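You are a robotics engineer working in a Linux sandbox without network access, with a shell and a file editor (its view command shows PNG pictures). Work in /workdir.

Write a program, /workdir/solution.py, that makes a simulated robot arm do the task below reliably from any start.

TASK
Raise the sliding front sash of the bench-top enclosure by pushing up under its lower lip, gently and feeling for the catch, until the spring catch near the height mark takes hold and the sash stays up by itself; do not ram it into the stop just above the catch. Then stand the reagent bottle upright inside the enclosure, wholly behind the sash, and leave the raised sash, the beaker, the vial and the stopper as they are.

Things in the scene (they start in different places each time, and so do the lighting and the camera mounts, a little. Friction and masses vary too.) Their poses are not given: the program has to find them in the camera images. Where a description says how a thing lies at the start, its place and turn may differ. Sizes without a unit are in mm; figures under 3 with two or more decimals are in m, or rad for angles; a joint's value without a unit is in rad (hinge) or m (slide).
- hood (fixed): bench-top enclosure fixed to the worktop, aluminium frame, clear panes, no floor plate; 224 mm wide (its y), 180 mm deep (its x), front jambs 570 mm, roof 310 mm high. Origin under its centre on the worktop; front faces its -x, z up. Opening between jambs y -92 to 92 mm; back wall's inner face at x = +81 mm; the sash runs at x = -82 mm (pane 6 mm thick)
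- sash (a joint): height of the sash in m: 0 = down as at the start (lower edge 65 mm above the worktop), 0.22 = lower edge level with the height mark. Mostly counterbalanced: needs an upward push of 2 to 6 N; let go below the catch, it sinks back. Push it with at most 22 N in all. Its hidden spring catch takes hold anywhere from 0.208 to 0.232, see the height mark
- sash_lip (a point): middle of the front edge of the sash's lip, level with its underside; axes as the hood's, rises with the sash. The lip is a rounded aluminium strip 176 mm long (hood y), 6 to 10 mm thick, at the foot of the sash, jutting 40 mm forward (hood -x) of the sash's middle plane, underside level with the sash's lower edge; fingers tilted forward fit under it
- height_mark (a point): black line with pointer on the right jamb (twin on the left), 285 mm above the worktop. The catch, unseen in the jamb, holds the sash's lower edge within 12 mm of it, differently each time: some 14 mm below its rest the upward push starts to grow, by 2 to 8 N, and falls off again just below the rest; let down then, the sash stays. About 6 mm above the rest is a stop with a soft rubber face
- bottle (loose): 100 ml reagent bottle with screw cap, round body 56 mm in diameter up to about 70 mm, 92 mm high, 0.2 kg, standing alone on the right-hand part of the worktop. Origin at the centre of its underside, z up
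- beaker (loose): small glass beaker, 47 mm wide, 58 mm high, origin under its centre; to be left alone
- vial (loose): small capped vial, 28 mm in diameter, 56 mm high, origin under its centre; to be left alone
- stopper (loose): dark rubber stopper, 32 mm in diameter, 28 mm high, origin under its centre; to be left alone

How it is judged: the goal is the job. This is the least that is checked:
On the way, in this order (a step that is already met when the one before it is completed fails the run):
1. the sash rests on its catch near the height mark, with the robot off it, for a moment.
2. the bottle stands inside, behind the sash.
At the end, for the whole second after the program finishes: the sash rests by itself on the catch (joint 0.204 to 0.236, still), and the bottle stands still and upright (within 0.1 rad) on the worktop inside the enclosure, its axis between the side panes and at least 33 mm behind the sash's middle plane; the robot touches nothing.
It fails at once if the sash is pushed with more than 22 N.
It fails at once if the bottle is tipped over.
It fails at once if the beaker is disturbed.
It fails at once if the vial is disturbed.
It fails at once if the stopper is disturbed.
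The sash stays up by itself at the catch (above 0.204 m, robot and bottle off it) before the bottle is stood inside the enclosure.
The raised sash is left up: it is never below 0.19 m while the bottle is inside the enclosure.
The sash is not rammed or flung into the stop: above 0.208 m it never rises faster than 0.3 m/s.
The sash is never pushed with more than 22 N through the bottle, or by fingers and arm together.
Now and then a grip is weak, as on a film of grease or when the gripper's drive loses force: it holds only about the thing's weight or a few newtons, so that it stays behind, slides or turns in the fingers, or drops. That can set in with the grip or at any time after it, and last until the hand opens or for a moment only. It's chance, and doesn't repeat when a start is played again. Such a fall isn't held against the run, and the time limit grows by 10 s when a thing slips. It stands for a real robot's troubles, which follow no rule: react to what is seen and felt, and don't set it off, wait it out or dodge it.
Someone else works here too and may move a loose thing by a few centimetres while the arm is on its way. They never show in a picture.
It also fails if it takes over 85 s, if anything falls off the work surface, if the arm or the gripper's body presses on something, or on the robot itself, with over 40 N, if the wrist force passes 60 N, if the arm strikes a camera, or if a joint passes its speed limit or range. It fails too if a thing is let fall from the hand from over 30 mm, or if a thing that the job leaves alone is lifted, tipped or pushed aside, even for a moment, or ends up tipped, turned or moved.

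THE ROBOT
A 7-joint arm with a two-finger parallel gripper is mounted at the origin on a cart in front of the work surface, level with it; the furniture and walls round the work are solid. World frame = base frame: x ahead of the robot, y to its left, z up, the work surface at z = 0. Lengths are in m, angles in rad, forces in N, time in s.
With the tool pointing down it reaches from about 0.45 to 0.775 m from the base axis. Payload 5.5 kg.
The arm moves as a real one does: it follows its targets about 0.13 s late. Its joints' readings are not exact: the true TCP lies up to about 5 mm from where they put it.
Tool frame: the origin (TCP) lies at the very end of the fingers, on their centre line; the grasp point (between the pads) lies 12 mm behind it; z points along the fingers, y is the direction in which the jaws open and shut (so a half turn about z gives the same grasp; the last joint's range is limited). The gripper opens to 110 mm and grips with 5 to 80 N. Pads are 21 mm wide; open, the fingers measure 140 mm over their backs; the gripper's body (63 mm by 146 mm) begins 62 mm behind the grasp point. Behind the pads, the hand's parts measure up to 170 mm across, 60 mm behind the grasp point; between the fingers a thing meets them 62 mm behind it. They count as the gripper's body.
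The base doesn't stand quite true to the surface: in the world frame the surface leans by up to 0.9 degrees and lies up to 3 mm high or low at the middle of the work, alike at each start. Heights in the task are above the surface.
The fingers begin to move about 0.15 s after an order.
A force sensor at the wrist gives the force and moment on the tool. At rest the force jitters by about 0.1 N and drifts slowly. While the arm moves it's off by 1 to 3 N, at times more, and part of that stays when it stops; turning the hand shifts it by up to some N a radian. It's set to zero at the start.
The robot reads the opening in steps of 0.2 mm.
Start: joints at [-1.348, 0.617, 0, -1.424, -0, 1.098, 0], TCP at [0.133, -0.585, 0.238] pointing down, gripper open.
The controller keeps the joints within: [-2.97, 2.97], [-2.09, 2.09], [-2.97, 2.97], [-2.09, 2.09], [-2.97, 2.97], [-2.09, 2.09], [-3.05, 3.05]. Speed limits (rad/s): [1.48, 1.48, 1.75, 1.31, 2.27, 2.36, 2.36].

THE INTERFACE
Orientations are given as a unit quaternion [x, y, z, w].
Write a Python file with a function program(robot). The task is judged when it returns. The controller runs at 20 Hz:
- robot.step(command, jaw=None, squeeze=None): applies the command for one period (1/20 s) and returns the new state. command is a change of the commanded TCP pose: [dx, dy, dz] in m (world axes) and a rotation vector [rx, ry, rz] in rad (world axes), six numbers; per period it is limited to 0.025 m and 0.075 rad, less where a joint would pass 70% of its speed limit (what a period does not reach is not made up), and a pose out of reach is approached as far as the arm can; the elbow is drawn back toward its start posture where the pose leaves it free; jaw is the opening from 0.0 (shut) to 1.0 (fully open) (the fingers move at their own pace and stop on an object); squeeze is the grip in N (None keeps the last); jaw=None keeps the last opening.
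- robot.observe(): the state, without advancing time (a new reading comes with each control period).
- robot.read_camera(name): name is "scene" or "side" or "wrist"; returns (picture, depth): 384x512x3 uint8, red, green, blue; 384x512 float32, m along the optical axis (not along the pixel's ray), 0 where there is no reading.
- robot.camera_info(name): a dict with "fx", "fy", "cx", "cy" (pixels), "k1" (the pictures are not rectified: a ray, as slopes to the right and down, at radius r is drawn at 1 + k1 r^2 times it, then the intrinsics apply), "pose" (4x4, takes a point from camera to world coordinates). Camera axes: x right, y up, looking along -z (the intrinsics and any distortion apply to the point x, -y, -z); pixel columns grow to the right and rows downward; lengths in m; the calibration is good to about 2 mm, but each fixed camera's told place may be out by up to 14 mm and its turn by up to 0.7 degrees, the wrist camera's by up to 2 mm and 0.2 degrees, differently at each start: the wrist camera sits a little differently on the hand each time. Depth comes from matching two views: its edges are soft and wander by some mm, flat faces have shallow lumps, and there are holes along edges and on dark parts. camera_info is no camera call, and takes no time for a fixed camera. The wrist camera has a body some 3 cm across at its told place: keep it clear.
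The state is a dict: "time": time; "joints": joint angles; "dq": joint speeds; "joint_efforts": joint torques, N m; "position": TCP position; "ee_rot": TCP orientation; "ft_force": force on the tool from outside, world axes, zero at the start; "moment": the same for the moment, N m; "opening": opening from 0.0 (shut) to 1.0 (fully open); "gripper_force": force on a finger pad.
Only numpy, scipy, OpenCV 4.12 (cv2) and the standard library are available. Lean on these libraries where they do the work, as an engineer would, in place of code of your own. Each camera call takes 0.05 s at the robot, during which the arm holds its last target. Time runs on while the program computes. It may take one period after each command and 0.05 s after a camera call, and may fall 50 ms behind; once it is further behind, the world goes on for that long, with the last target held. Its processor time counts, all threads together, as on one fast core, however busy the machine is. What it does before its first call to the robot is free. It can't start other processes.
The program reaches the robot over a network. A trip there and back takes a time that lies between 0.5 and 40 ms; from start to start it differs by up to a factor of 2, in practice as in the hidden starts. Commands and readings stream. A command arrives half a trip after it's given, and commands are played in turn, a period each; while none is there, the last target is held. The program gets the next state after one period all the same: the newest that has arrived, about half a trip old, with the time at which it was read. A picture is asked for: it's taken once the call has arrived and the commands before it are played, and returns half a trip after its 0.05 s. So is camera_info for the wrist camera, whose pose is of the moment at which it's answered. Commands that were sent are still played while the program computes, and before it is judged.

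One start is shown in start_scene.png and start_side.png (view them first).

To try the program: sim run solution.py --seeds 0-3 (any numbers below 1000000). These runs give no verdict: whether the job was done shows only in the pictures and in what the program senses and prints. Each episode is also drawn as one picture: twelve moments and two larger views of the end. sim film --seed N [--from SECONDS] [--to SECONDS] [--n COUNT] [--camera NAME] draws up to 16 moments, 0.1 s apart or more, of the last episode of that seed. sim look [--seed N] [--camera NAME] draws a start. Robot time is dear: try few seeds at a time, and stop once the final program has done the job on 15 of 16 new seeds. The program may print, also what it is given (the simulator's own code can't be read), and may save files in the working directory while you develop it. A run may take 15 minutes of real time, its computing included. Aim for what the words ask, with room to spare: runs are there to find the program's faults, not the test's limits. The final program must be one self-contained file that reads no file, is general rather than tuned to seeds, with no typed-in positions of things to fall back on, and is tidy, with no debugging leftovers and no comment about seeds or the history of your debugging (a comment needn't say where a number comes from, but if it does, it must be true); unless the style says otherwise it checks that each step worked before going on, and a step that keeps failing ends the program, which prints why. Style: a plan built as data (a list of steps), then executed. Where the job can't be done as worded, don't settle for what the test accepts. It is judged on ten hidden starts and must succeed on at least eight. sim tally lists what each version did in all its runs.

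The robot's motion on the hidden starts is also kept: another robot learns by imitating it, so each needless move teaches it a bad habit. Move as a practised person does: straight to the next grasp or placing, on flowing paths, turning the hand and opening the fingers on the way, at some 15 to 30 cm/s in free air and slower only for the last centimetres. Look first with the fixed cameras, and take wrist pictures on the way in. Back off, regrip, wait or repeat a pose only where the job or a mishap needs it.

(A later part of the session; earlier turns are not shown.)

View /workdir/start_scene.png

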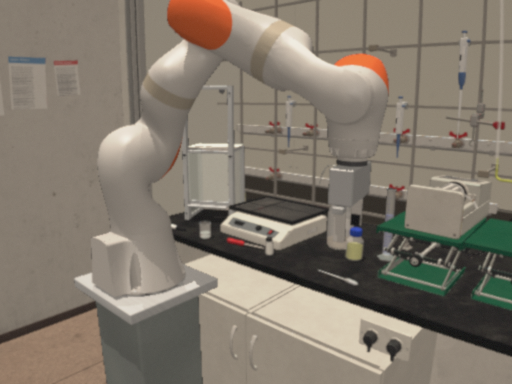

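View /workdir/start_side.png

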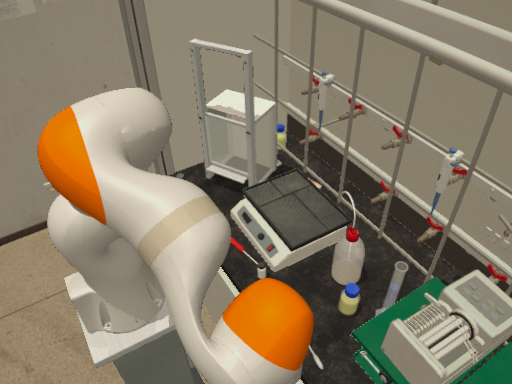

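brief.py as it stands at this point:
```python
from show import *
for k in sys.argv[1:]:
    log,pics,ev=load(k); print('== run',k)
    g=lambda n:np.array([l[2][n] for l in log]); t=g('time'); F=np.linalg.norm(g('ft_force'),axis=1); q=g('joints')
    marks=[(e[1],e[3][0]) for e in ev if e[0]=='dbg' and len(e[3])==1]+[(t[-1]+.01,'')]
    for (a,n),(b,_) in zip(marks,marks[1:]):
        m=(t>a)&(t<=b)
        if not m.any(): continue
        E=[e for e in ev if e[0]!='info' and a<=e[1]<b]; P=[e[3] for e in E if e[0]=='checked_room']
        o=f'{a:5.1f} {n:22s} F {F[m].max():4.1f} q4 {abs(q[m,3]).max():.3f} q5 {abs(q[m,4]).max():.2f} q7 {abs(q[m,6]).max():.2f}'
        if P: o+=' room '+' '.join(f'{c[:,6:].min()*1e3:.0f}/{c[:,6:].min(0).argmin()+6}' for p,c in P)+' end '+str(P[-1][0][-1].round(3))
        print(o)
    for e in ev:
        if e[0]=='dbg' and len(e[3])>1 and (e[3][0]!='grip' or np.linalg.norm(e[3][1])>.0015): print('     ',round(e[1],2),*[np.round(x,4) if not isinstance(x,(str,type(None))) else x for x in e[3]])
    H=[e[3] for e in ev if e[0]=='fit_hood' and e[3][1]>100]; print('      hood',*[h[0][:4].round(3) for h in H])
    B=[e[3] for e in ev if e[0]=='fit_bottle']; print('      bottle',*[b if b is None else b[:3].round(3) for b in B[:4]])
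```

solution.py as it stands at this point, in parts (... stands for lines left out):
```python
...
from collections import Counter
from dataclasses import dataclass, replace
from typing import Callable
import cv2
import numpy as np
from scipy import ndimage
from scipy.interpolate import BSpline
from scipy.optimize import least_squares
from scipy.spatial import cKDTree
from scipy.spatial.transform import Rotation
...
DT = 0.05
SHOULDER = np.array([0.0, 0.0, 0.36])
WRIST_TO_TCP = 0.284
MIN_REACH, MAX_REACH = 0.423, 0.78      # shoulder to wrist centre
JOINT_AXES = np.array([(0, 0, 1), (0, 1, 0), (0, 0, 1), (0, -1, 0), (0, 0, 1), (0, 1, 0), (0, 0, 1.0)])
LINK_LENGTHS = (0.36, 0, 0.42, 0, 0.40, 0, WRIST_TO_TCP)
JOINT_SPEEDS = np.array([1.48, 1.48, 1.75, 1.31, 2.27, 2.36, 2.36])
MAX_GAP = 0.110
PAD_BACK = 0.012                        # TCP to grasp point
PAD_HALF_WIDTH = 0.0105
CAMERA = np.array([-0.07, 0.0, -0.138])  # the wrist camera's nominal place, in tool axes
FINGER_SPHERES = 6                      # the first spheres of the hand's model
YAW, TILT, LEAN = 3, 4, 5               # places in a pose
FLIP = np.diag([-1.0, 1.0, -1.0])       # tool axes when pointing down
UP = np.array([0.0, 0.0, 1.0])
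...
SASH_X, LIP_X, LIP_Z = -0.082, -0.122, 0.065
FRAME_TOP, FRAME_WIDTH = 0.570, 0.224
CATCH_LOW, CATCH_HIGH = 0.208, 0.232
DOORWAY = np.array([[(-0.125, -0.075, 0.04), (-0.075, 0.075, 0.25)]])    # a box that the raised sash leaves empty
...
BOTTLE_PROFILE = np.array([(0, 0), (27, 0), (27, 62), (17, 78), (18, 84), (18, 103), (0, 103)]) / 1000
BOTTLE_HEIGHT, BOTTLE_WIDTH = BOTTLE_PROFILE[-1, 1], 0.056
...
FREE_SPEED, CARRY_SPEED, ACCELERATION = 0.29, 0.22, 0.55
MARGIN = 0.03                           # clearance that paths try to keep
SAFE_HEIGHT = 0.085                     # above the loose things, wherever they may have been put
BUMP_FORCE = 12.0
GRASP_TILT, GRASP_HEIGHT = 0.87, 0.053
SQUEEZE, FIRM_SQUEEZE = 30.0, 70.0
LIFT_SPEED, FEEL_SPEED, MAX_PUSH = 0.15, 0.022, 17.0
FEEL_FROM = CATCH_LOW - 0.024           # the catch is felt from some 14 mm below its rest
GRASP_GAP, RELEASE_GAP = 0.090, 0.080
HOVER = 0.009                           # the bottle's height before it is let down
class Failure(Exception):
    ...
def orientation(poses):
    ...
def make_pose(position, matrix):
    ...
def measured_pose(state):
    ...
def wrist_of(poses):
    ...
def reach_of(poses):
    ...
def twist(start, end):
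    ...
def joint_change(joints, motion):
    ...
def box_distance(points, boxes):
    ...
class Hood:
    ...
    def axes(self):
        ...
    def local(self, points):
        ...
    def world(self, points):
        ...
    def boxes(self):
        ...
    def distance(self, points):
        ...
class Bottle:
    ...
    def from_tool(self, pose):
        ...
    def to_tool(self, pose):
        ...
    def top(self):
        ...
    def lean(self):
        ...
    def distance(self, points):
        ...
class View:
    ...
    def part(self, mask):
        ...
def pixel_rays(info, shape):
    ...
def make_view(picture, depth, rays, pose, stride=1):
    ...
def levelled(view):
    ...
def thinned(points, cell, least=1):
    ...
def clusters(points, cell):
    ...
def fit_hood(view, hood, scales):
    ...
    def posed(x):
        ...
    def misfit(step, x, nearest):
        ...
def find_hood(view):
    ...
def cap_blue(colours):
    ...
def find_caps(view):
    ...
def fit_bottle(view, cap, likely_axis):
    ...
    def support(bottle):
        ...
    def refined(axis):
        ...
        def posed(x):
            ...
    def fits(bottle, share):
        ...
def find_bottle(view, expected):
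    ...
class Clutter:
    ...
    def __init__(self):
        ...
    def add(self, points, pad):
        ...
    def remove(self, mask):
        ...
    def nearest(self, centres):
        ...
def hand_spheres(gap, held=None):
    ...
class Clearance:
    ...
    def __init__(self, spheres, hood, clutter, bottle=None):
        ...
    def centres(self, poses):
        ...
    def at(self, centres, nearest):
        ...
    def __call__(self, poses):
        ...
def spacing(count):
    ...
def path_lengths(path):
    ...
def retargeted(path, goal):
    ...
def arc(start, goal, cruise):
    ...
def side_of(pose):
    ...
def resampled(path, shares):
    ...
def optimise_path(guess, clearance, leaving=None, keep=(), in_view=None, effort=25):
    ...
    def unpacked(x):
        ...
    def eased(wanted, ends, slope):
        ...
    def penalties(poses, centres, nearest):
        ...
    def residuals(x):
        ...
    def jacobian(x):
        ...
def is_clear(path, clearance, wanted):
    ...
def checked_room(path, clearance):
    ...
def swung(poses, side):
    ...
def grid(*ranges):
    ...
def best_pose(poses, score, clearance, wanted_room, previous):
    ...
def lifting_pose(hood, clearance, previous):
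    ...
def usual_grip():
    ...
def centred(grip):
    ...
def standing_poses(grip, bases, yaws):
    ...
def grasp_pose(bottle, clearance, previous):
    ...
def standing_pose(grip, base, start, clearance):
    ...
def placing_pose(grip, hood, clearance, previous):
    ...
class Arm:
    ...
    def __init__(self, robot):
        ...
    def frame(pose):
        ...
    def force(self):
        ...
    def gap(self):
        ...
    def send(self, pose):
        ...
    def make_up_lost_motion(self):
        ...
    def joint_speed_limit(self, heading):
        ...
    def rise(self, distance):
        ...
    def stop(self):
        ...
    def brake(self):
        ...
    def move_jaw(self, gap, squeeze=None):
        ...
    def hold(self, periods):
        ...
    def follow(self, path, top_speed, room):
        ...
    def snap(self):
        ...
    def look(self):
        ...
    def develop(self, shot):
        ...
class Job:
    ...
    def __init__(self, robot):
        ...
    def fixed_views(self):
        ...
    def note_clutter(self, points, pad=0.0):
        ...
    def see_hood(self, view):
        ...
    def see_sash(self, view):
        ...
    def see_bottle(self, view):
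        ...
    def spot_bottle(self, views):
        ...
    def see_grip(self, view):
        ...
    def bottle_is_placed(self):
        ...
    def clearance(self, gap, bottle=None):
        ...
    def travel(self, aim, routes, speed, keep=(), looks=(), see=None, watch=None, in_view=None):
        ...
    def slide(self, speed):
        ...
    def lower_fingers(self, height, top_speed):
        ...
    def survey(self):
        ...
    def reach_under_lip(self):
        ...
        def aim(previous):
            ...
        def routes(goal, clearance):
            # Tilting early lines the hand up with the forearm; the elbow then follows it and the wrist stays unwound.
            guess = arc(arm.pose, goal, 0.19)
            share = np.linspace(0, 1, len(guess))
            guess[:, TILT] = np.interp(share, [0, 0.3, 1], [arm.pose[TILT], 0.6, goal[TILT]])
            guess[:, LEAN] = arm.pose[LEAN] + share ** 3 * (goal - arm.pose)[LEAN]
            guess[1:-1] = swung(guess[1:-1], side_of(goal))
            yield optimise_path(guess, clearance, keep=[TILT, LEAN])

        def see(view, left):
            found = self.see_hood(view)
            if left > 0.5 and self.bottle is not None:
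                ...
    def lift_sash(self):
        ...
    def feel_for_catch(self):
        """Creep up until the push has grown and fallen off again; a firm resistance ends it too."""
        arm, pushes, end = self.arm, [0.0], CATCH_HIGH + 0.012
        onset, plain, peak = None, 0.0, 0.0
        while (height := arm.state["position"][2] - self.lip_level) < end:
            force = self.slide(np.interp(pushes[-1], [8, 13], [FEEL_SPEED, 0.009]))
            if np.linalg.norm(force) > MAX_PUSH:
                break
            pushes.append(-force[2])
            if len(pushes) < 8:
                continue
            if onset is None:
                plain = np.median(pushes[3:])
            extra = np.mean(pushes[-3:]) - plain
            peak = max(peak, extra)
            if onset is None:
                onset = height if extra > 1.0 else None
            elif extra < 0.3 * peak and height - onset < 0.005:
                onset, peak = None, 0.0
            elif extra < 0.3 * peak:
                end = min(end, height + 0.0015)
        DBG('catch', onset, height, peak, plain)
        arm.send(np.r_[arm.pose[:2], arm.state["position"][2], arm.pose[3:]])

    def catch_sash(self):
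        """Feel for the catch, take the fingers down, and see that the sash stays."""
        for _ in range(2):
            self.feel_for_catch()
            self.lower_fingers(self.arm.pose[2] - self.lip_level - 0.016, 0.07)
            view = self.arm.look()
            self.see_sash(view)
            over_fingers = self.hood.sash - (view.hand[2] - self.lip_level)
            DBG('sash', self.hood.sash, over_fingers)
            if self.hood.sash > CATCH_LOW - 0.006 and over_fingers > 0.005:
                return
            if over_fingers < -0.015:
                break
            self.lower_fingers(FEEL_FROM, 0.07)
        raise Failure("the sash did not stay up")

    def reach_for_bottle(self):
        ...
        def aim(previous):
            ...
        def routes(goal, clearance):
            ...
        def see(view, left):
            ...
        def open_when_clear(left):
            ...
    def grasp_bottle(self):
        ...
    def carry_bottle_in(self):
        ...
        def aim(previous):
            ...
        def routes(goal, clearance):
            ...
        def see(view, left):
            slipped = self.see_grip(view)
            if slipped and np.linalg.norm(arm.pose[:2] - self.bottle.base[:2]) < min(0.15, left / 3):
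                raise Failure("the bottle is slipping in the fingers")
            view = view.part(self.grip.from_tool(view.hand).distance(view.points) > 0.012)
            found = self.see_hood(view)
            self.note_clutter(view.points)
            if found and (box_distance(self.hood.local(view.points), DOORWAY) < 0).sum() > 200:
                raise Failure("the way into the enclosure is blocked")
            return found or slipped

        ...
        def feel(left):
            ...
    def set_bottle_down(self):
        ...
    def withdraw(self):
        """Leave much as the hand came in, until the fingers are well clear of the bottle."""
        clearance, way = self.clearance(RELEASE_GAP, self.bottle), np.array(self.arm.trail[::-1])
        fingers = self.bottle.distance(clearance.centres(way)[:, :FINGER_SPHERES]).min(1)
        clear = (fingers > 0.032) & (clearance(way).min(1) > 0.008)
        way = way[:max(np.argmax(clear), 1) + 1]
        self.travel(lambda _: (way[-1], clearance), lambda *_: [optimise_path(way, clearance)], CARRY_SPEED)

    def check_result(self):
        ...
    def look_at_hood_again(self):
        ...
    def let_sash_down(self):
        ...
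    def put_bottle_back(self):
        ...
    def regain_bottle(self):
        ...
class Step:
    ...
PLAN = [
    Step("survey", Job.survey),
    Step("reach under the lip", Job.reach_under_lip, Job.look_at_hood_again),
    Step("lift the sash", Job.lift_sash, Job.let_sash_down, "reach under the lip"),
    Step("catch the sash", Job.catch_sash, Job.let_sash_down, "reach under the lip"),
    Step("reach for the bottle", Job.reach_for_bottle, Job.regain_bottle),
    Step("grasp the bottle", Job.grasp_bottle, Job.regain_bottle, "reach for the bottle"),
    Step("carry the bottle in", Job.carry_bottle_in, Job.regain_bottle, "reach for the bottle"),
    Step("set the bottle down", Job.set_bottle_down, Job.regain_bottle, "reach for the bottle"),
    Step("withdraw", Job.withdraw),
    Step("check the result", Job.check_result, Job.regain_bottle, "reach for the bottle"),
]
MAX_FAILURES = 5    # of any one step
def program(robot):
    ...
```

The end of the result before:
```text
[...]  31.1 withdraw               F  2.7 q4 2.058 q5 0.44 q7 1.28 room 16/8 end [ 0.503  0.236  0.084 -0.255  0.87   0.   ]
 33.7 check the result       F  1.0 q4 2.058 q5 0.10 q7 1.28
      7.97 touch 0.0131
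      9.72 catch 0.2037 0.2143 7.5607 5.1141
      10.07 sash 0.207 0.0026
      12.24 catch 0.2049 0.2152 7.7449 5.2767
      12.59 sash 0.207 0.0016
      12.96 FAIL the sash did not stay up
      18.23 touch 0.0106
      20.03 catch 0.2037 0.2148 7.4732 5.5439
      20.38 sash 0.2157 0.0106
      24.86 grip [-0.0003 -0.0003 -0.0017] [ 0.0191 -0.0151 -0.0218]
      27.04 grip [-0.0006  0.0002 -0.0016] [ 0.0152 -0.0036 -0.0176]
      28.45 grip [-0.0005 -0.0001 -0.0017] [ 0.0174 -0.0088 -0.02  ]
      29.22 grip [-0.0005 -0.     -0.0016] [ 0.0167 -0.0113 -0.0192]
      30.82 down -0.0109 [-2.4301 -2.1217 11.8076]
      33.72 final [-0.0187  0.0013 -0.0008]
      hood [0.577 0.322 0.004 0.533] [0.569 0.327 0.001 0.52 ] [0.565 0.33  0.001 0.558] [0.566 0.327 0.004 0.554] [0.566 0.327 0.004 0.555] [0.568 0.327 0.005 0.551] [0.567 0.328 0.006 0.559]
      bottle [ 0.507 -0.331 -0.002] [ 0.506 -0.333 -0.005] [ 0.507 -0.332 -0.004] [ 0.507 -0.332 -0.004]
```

```bash
cd /workdir; python3 show.py 11 7.5 21 >/dev/null; cp a.png c.png; python3 show.py 10 >/dev/null
```

View /workdir/c.png

View /workdir/a.png

View /workdir/pics/film_46_2.png

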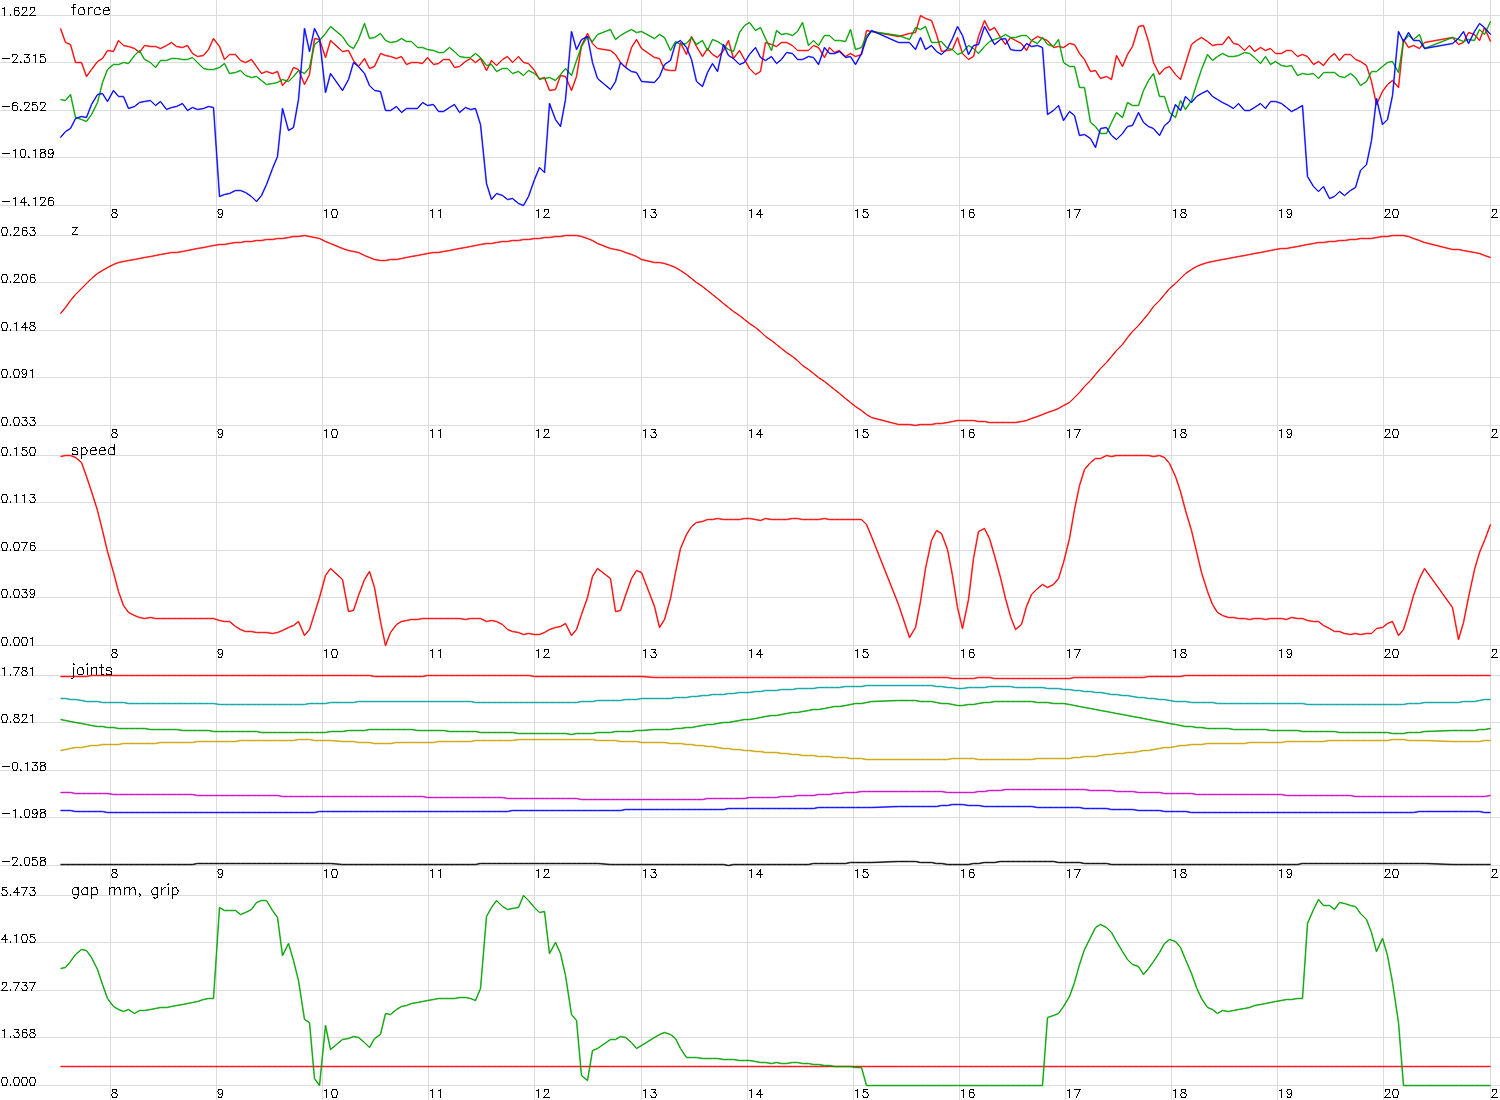

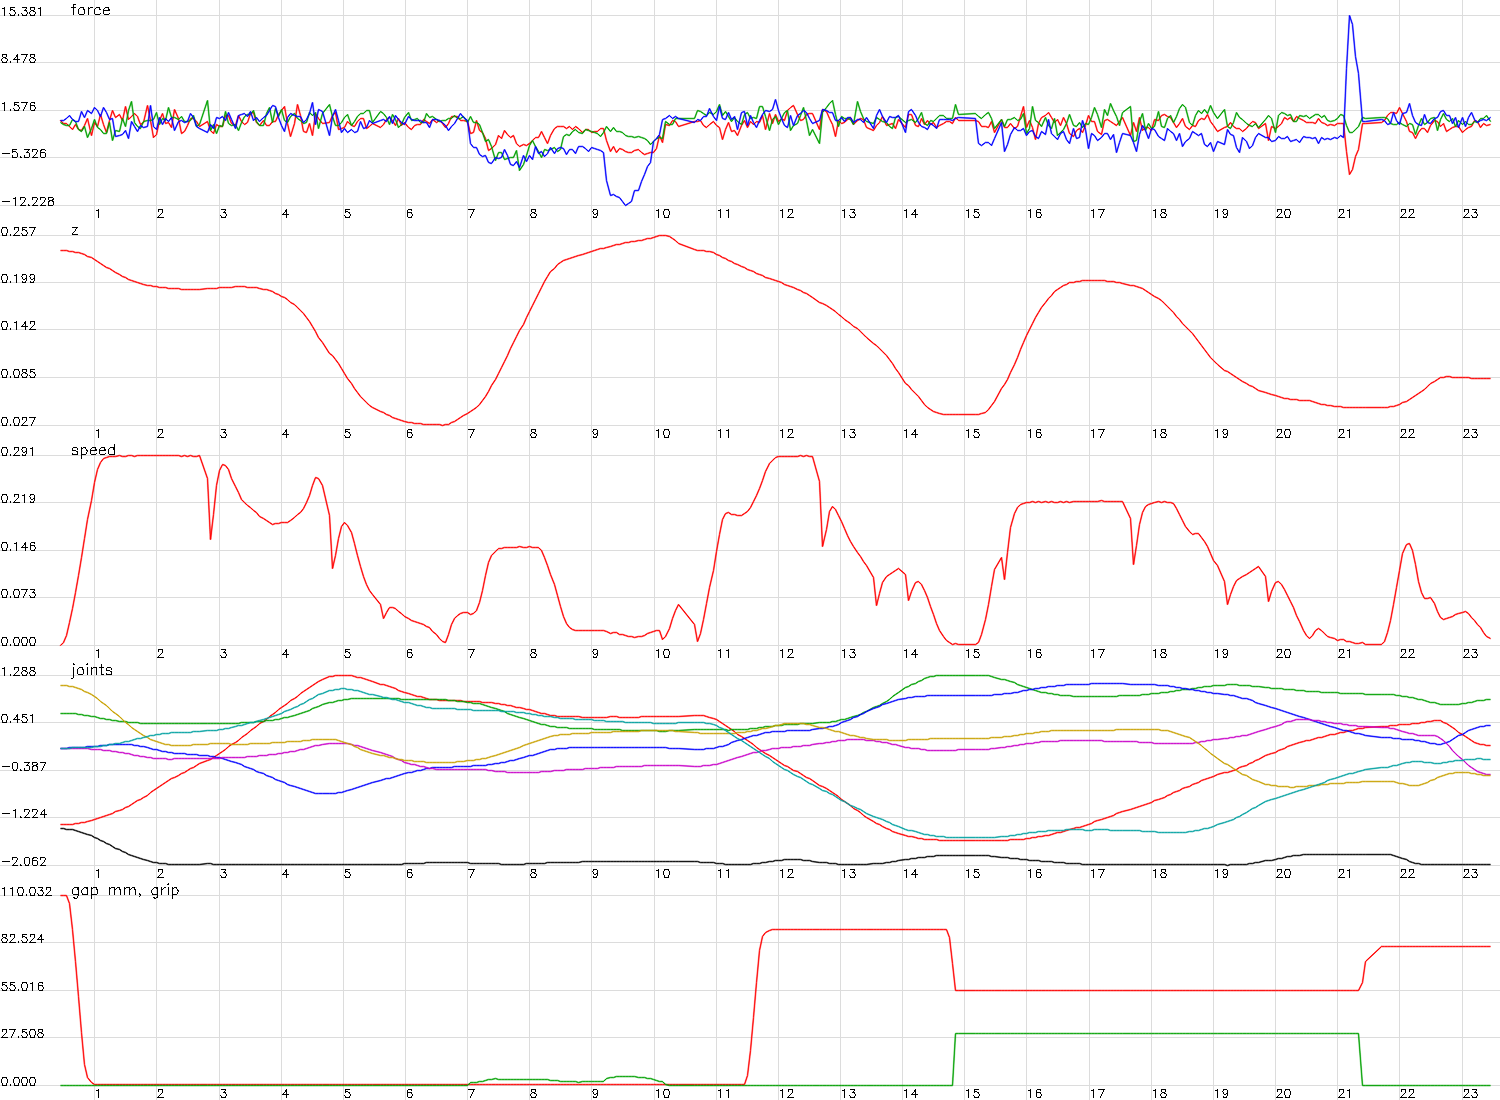

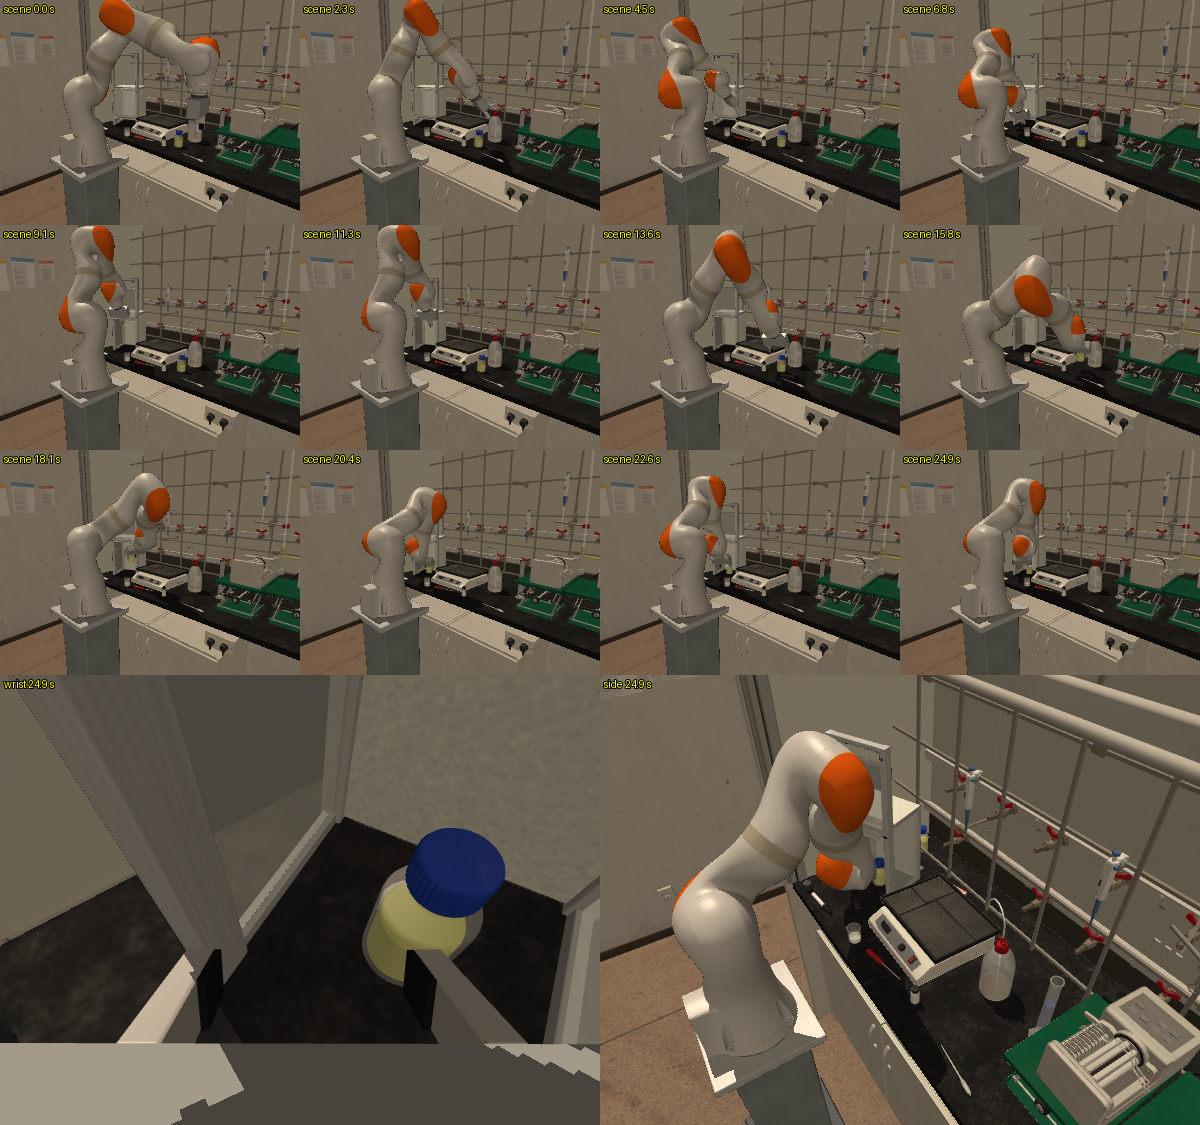

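```bash
cd /workdir; python3 - <<'E'
s=open('job.py').read()
s=s.replace("end = min(end, height + 0.0015)","end = min(end, height + 0.005)").replace("self.lip_level - 0.016, 0.07)","self.lip_level - 0.020, 0.08)").replace("over_fingers > 0.005","over_fingers > 0.007").replace("CATCH_HIGH + 0.012","CATCH_HIGH + 0.011")
s=s.replace("(fingers > 0.032)","(fingers > 0.027)")
a=s.index("            # Tilting early lines"); b=s.index("            guess[:, TILT] = np.interp(share, [0, 0.3, 1]")
s=s[:a]+'''            guess = arc(arm.pose, goal, 0.19)
            share = np.linspace(0, 1, len(guess))
            if abs(goal[LEAN]) < 0.1 and goal[TILT] > 0.58:
                # With reach to spare the hand turns early and tilts late.
                guess[:, YAW] = np.interp(share, [0, 0.85], [arm.pose[YAW], goal[YAW]])
                guess[:, TILT] = arm.pose[TILT] + share ** 2.5 * (goal - arm.pose)[TILT]
                yield optimise_path(guess, clearance, keep=[YAW])
            # Else it tilts early, into line with the forearm: the elbow then follows it and the wrist stays unwound.
            guess = arc(arm.pose, goal, 0.19)
'''+s[b:]
s=s.replace('''                raise Failure("the way into the enclosure is blocked")''','''                self.hood.sash = 0.0
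                raise Failure("the way into the enclosure is blocked")''')
open('job.py','w').write(s)
E
cat base.py job.py > solution.py; sim run dev.py --seeds 5-12 | grep -v drawn; python3 brief.py 12 13 14 15 16 17 18 19 | grep -v -E "grasp the|check the|lift the|bottle \["
```

```text
seed 5: ran (21.94 s, 0.65 s of it while the program computed)
  peaks (forces smoothed over 0.04 s; joint_speed as a share of its limit): {'wrist_N': 12.91, 'joint_speed': 0.58}
  printed:
    Done: the sash is on its catch and the bottle stands inside.
    saved 12
seed 6: stopped at 21.49 s: the force at the wrist passed 60 N (21.49 s, 0.91 s of it while the program computed)
  peaks (forces smoothed over 0.04 s; joint_speed as a share of its limit): {'wrist_N': 60.62, 'joint_speed': 0.58}
  printed:
    carry the bottle in: the hand bumped into something
    saved 13
seed 7: ran (23.58 s, 0.88 s of it while the program computed)
  peaks (forces smoothed over 0.04 s; joint_speed as a share of its limit): {'wrist_N': 12.54, 'joint_speed': 0.57}
  printed:
    Done: the sash is on its catch and the bottle stands inside.
    saved 14
seed 8: ran (23.58 s, 0.8 s of it while the program computed)
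  peaks (forces smoothed over 0.04 s; joint_speed as a share of its limit): {'wrist_N': 19.27, 'joint_speed': 0.53}; upsets: ['bottle was moved 16 mm at 12.7 s']
  printed:
    Done: the sash is on its catch and the bottle stands inside.
    saved 15
seed 9: ran (23.66 s, 0.7 s of it while the program computed)
  peaks (forces smoothed over 0.04 s; joint_speed as a share of its limit): {'wrist_N': 13.73, 'joint_speed': 0.65}; upsets: ['bottle was moved 22 mm at 12.9 s']
  printed:
    Done: the sash is on its catch and the bottle stands inside.
    saved 19
seed 10: ran (23.07 s, 0.76 s of it while the program computed)
  peaks (forces smoothed over 0.04 s; joint_speed as a share of its limit): {'wrist_N': 12.91, 'joint_speed': 0.58}
  printed:
    Done: the sash is on its catch and the bottle stands inside.
    saved 16
seed 11: stopped at 22.27 s: the force at the wrist passed 60 N (22.27 s, 0.79 s of it while the program computed)
  peaks (forces smoothed over 0.04 s; joint_speed as a share of its limit): {'wrist_N': 67.58, 'joint_speed': 0.58}
  printed:
    carry the bottle in: the hand bumped into something
    saved 17
seed 12: ran (24.67 s, 0.78 s of it while the program computed)
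  peaks (forces smoothed over 0.04 s; joint_speed as a share of its limit): {'wrist_N': 12.87, 'joint_speed': 0.6}
  printed:
    Done: the sash is on its catch and the bottle stands inside.
    saved 18
8 run
== run 12
  0.0 reach under the lip    F  5.0 q4 2.060 q5 0.38 q7 0.38 room 29/6 31/7 31/6 end [0.517 0.312 0.035 0.444 0.696 0.   ]
  7.0 catch the sash         F 14.0 q4 2.041 q5 0.15 q7 0.30
  9.4 reach for the bottle   F  4.2 q4 2.058 q5 0.17 q7 1.79 room 18/19 17/19 16/19 16/19 end [ 0.42  -0.288  0.042 -1.934  0.87   0.   ]
 13.5 carry the bottle in    F  6.2 q4 2.059 q5 0.66 q7 1.89 room 15/8 15/8 16/8 end [0.614 0.359 0.06  0.455 0.87  0.   ]
 18.2 set the bottle down    F 14.0 q4 1.809 q5 0.54 q7 1.37
 19.3 withdraw               F  4.8 q4 1.969 q5 0.30 q7 0.80 room 17/8 end [0.575 0.326 0.077 0.28  0.87  0.   ]
      6.95 touch 0.0083
      9.0 catch 0.2046 0.2213 7.4204 4.9694
      9.4 sash 0.2188 0.0114
      13.96 grip [-0.0005 -0.0019 -0.0018] [-0.014  -0.037   0.0181]
      15.54 grip [-0.0006 -0.0015 -0.0018] [-0.014  -0.0297  0.0177]
      16.96 grip [-0.0006 -0.0019 -0.0018] [-0.0143 -0.0383  0.0185]
      17.68 grip [-0.0006 -0.0017 -0.0016] [-0.0152 -0.0369  0.0196]
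      19.02 down -0.0095 [-2.2798 -1.6407  8.2255]
      20.48 final [-0.02   -0.0015  0.0009]
      hood [0.608 0.359 0.001 0.453] [0.62  0.361 0.002 0.429] [0.62  0.36  0.003 0.444] [0.62  0.361 0.005 0.438] [0.62  0.362 0.006 0.455]
== run 13
  0.0 reach under the lip    F  4.5 q4 2.058 q5 0.55 q7 1.67 room 21/7 20/26 20/7 end [0.42  0.316 0.034 0.486 0.724 0.56 ]
  8.3 catch the sash         F 14.0 q4 2.041 q5 0.76 q7 1.38
 10.8 reach for the bottle   F  3.7 q4 2.059 q5 0.76 q7 1.82 room 20/21 20/21 20/21 20/21 end [ 0.459 -0.398  0.042 -1.603  0.87   0.   ]
 15.0 carry the bottle in    F 39.0 q4 2.063 q5 0.80 q7 2.32 room 12/8 13/8 end [0.539 0.32  0.058 0.483 0.87  0.   ]
 19.9 carry the bottle in    F 67.4 q4 2.064 q5 0.73 q7 2.26 room 14/8 14/8 end [0.551 0.325 0.057 0.477 0.988 0.   ]
      8.32 touch 0.0131
      10.38 catch 0.2081 0.2226 7.5878 4.4638
      10.78 sash 0.2247 0.0166
      15.44 grip [ 0.0001  0.0005 -0.0016] [-0.0161  0.0104  0.0197]
      17.83 grip [-0.      0.0005 -0.0015] [-0.0192  0.0108  0.0235]
      19.35 grip [ 0.      0.0007 -0.0016] [-0.0187  0.0111  0.0229]
      19.8 FAIL the hand bumped into something
      19.85 grip [-0.0044  0.0013  0.0005] [-0.0703  0.0225  0.0945]
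      hood [0.555 0.324 0.003 0.467] [0.544 0.323 0.    0.467] [0.543 0.324 0.002 0.486] [0.545 0.323 0.004 0.483] [0.545 0.322 0.004 0.476] [0.545 0.322 0.005 0.477]
== run 14
  0.0 reach under the lip    F  4.7 q4 2.049 q5 0.29 q7 0.39 room 29/7 29/6 29/6 end [0.5   0.322 0.033 0.425 0.64  0.   ]
  7.3 catch the sash         F 13.7 q4 2.023 q5 0.12 q7 0.32
  9.2 reach for the bottle   F  4.0 q4 2.058 q5 0.17 q7 1.55 room 20/21 20/21 20/21 20/21 end [ 0.522 -0.328  0.04   0.328  0.87   0.   ]
 14.0 carry the bottle in    F  5.6 q4 2.063 q5 0.56 q7 1.59 room 14/11 15/11 14/11 15/11 end [0.601 0.362 0.06  0.416 0.87  0.   ]
 19.5 set the bottle down    F 14.9 q4 1.833 q5 0.56 q7 0.79
 20.7 withdraw               F  3.6 q4 2.053 q5 0.39 q7 0.35 room 17/11 end [0.531 0.359 0.079 0.77  0.87  0.   ]
      7.34 touch 0.0111
      8.79 catch 0.195 0.2103 8.5394 3.2892
      9.19 sash 0.2093 0.013
      14.52 grip [-0.0009  0.0002 -0.0018] [ 0.0199 -0.013  -0.0227]
      16.74 grip [-0.0007  0.0001 -0.002 ] [ 0.0247 -0.0176 -0.028 ]
      18.26 grip [-0.0007  0.0003 -0.002 ] [ 0.0243 -0.0105 -0.0276]
      18.98 grip [-0.0009  0.0001 -0.0019] [ 0.0193 -0.0167 -0.022 ]
      20.43 down -0.0102 [-2.9287 -1.2138  9.7673]
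      22.15 final [-0.0176  0.0002  0.0007]
      hood [0.595 0.375 0.    0.431] [0.605 0.365 0.004 0.4  ] [0.603 0.368 0.003 0.425] [0.602 0.366 0.002 0.418] [0.606 0.365 0.004 0.421] [0.607 0.365 0.006 0.416]
== run 15
  0.0 reach under the lip    F  5.7 q4 2.058 q5 0.47 q7 0.67 room 20/14 22/14 24/26 end [0.506 0.284 0.03  0.613 0.584 0.   ]
  7.8 catch the sash         F 12.1 q4 2.024 q5 0.09 q7 0.23
 10.1 reach for the bottle   F  4.1 q4 2.057 q5 0.09 q7 1.78 room 20/21 20/21 14/14 13/14 end [ 0.427 -0.296  0.041 -1.839  0.87   0.   ]
 14.3 carry the bottle in    F  5.2 q4 2.059 q5 0.62 q7 1.90 room 13/14 14/8 15/8 end [0.579 0.371 0.059 0.635 0.87  0.   ]
 19.4 set the bottle down    F 22.1 q4 1.881 q5 0.57 q7 1.28
 20.6 withdraw               F  3.4 q4 2.057 q5 0.49 q7 0.90 room 16/8 end [0.544 0.313 0.081 0.269 0.87  0.   ]
      7.83 touch 0.0135
      9.73 catch 0.2037 0.2199 8.2279 3.4871
      10.13 sash 0.2195 0.0136
      14.88 grip [-0.0007  0.0002 -0.0015] [-0.0166 -0.0144  0.0203]
      16.76 grip [-0.0006  0.0001 -0.0016] [-0.0173 -0.0204  0.0214]
      18.22 grip [-0.0006  0.0004 -0.0016] [-0.0156 -0.0147  0.0191]
      18.93 grip [-0.0005  0.0001 -0.0016] [-0.0155 -0.021   0.0192]
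      20.33 down -0.0097 [-4.7258 -4.647  14.0088]
      22.14 final [-0.0187 -0.0002  0.0005]
      hood [ 0.585  0.351 -0.001  0.606] [0.581 0.371 0.002 0.624] [0.585 0.369 0.003 0.613] [0.584 0.374 0.004 0.623] [0.584 0.375 0.005 0.635]
== run 16
  0.0 reach under the lip    F  4.5 q4 2.057 q5 0.39 q7 0.64 room 28/6 20/26 20/26 end [0.464 0.331 0.03  0.399 0.556 0.   ]
  7.2 catch the sash         F 13.4 q4 2.022 q5 0.25 q7 0.52
 10.0 reach for the bottle   F  3.4 q4 2.059 q5 0.31 q7 1.86 room 18/19 20/19 18/19 18/19 end [ 0.414 -0.301  0.042 -1.763  0.87   0.   ]
 14.2 carry the bottle in    F  6.4 q4 2.059 q5 0.70 q7 2.03 room 15/8 15/8 15/8 end [0.583 0.329 0.059 0.403 0.87  0.   ]
 19.1 set the bottle down    F 14.5 q4 1.929 q5 0.51 q7 1.49
 20.2 withdraw               F  3.8 q4 2.057 q5 0.38 q7 1.16 room 16/17 end [0.536 0.284 0.083 0.081 0.87  0.   ]
      7.17 touch 0.0132
      9.57 catch 0.2124 0.2297 7.9682 4.0784
      9.97 sash 0.2235 0.0078
      14.65 grip [-0.0001  0.0041  0.0002] [ 0.0154  0.0473 -0.0161]
      16.43 grip [-0.0001  0.0044  0.0002] [ 0.0156  0.0521 -0.016 ]
      17.85 grip [-0.0002  0.0039  0.0003] [ 0.012   0.0379 -0.0128]
      18.56 grip [-0.      0.004   0.0002] [ 0.0151  0.0424 -0.0161]
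      19.91 down -0.0094 [-2.0022 -1.596   6.275 ]
      21.7 final [-0.0171  0.0009 -0.0004]
      hood [ 0.586  0.35  -0.     0.403] [0.588 0.331 0.003 0.392] [0.588 0.33  0.004 0.399] [0.59  0.332 0.004 0.404] [0.589 0.331 0.005 0.403]
== run 17
  0.0 reach under the lip    F  4.8 q4 2.059 q5 1.68 q7 2.39 room 21/11 23/26 19/26 end [0.407 0.345 0.03  0.367 0.64  0.28 ]
  7.7 catch the sash         F 12.9 q4 2.034 q5 1.10 q7 1.62
  9.5 reach for the bottle   F  3.7 q4 2.059 q5 1.05 q7 1.81 room 20/21 20/21 20/21 20/21 end [ 0.53  -0.364  0.038  0.287  0.87   0.   ]
 14.8 carry the bottle in    F 44.2 q4 2.059 q5 0.37 q7 2.07 room 11/11 13/11 end [0.529 0.333 0.055 0.374 0.87  0.   ]
 20.2 carry the bottle in    F 93.2 q4 2.060 q5 0.35 q7 2.02 room 14/11 14/11 end [0.528 0.33  0.035 0.361 0.89  0.   ]
      7.68 touch 0.016
      9.13 catch 0.1951 0.2099 7.8022 4.0533
      9.53 sash 0.2111 0.0157
      15.32 grip [-0.0012 -0.0012 -0.0018] [ 0.0198 -0.0274 -0.0222]
      18.84 grip [-0.0014 -0.0014 -0.0018] [ 0.0207 -0.0269 -0.0233]
      20.19 FAIL the hand bumped into something
      20.24 grip [-0.0165 -0.0053 -0.0092] [-0.0103 -0.0766  0.0171]
      20.98 grip [ 0.0002 -0.0053 -0.0002] [ 0.0049 -0.0771 -0.0013]
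      22.05 grip [ 0.0003 -0.0053 -0.0003] [ 0.0088 -0.0791 -0.0057]
      hood [0.534 0.338 0.004 0.357] [ 0.532  0.336 -0.     0.351] [ 0.531  0.339 -0.     0.367] [0.536 0.335 0.    0.374] [0.534 0.334 0.002 0.367] [0.533 0.334 0.003 0.373] [ 0.536  0.333 -0.001  0.361]
== run 18
  0.0 reach under the lip    F  5.2 q4 2.058 q5 0.64 q7 1.01 room 28/7 28/7 29/6 end [0.453 0.37  0.035 0.421 0.64  0.   ]
  7.3 catch the sash         F 12.2 q4 2.033 q5 0.39 q7 0.75
  9.9 reach for the bottle   F  4.3 q4 2.059 q5 0.61 q7 2.24 room 20/21 20/21 20/21 20/21 end [ 0.447 -0.252  0.042  0.522  0.87   0.   ]
 14.9 carry the bottle in    F  5.5 q4 2.064 q5 0.62 q7 2.24 room 14/11 14/11 14/11 15/11 end [0.574 0.366 0.06  0.404 0.87  0.   ]
 20.4 set the bottle down    F 13.5 q4 1.889 q5 0.61 q7 1.03
 21.4 withdraw               F  3.8 q4 2.058 q5 0.55 q7 0.66 room 16/11 end [0.493 0.368 0.084 0.932 0.87  0.   ]
      7.35 touch 0.0107
      9.55 catch 0.2102 0.2264 7.9759 3.4332
      9.95 sash 0.2238 0.0113
      21.13 down -0.0087 [-2.7754 -1.0325  7.5753]
      23.3 final [-0.0172 -0.0004  0.0009]
      hood [0.561 0.374 0.001 0.416] [0.571 0.374 0.004 0.461] [0.577 0.37  0.005 0.421] [0.577 0.368 0.003 0.405] [0.58  0.368 0.004 0.412] [0.58  0.368 0.006 0.404]
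== run 19
  0.0 reach under the lip    F  5.9 q4 2.061 q5 0.52 q7 0.37 room 24/26 24/26 28/7 end [0.5   0.304 0.032 0.62  0.612 0.   ]
  6.9 catch the sash         F 14.6 q4 2.034 q5 0.44 q7 0.30
  9.9 reach for the bottle   F  4.9 q4 2.057 q5 0.36 q7 2.10 room 16/23 14/22 20/23 19/23 end [ 0.391 -0.276  0.042 -2.145  0.87   0.   ]
 14.4 carry the bottle in    F  5.8 q4 2.059 q5 1.26 q7 2.46 room 15/8 15/8 15/8 end [0.617 0.326 0.06  0.628 0.87  0.   ]
 19.8 set the bottle down    F 15.2 q4 1.843 q5 0.61 q7 1.37
 20.9 withdraw               F  3.6 q4 2.047 q5 0.59 q7 0.95 room 17/8 end [0.585 0.278 0.088 0.344 0.87  0.   ]
      6.9 touch 0.0107
      9.5 catch 0.2155 0.2309 8.0017 5.6533
      9.9 sash 0.2295 0.013
      14.93 grip [ 0.0006 -0.0018 -0.002 ] [ 0.0022 -0.031  -0.0019]
      16.82 grip [ 0.0006 -0.0021 -0.0021] [ 0.0061 -0.0381 -0.006 ]
      18.53 grip [ 0.0006 -0.0019 -0.0021] [ 0.0043 -0.0363 -0.004 ]
      19.25 grip [ 0.0008 -0.0019 -0.0022] [ 0.0066 -0.0331 -0.0069]
      20.6 down -0.0093 [-3.6974 -2.4363  9.3224]
      22.28 final [-0.0204 -0.0027  0.0005]
      hood [0.61  0.343 0.001 0.623] [0.619 0.332 0.003 0.628] [0.622 0.329 0.003 0.62 ] [0.622 0.33  0.005 0.621] [0.622 0.33  0.005 0.628]
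```

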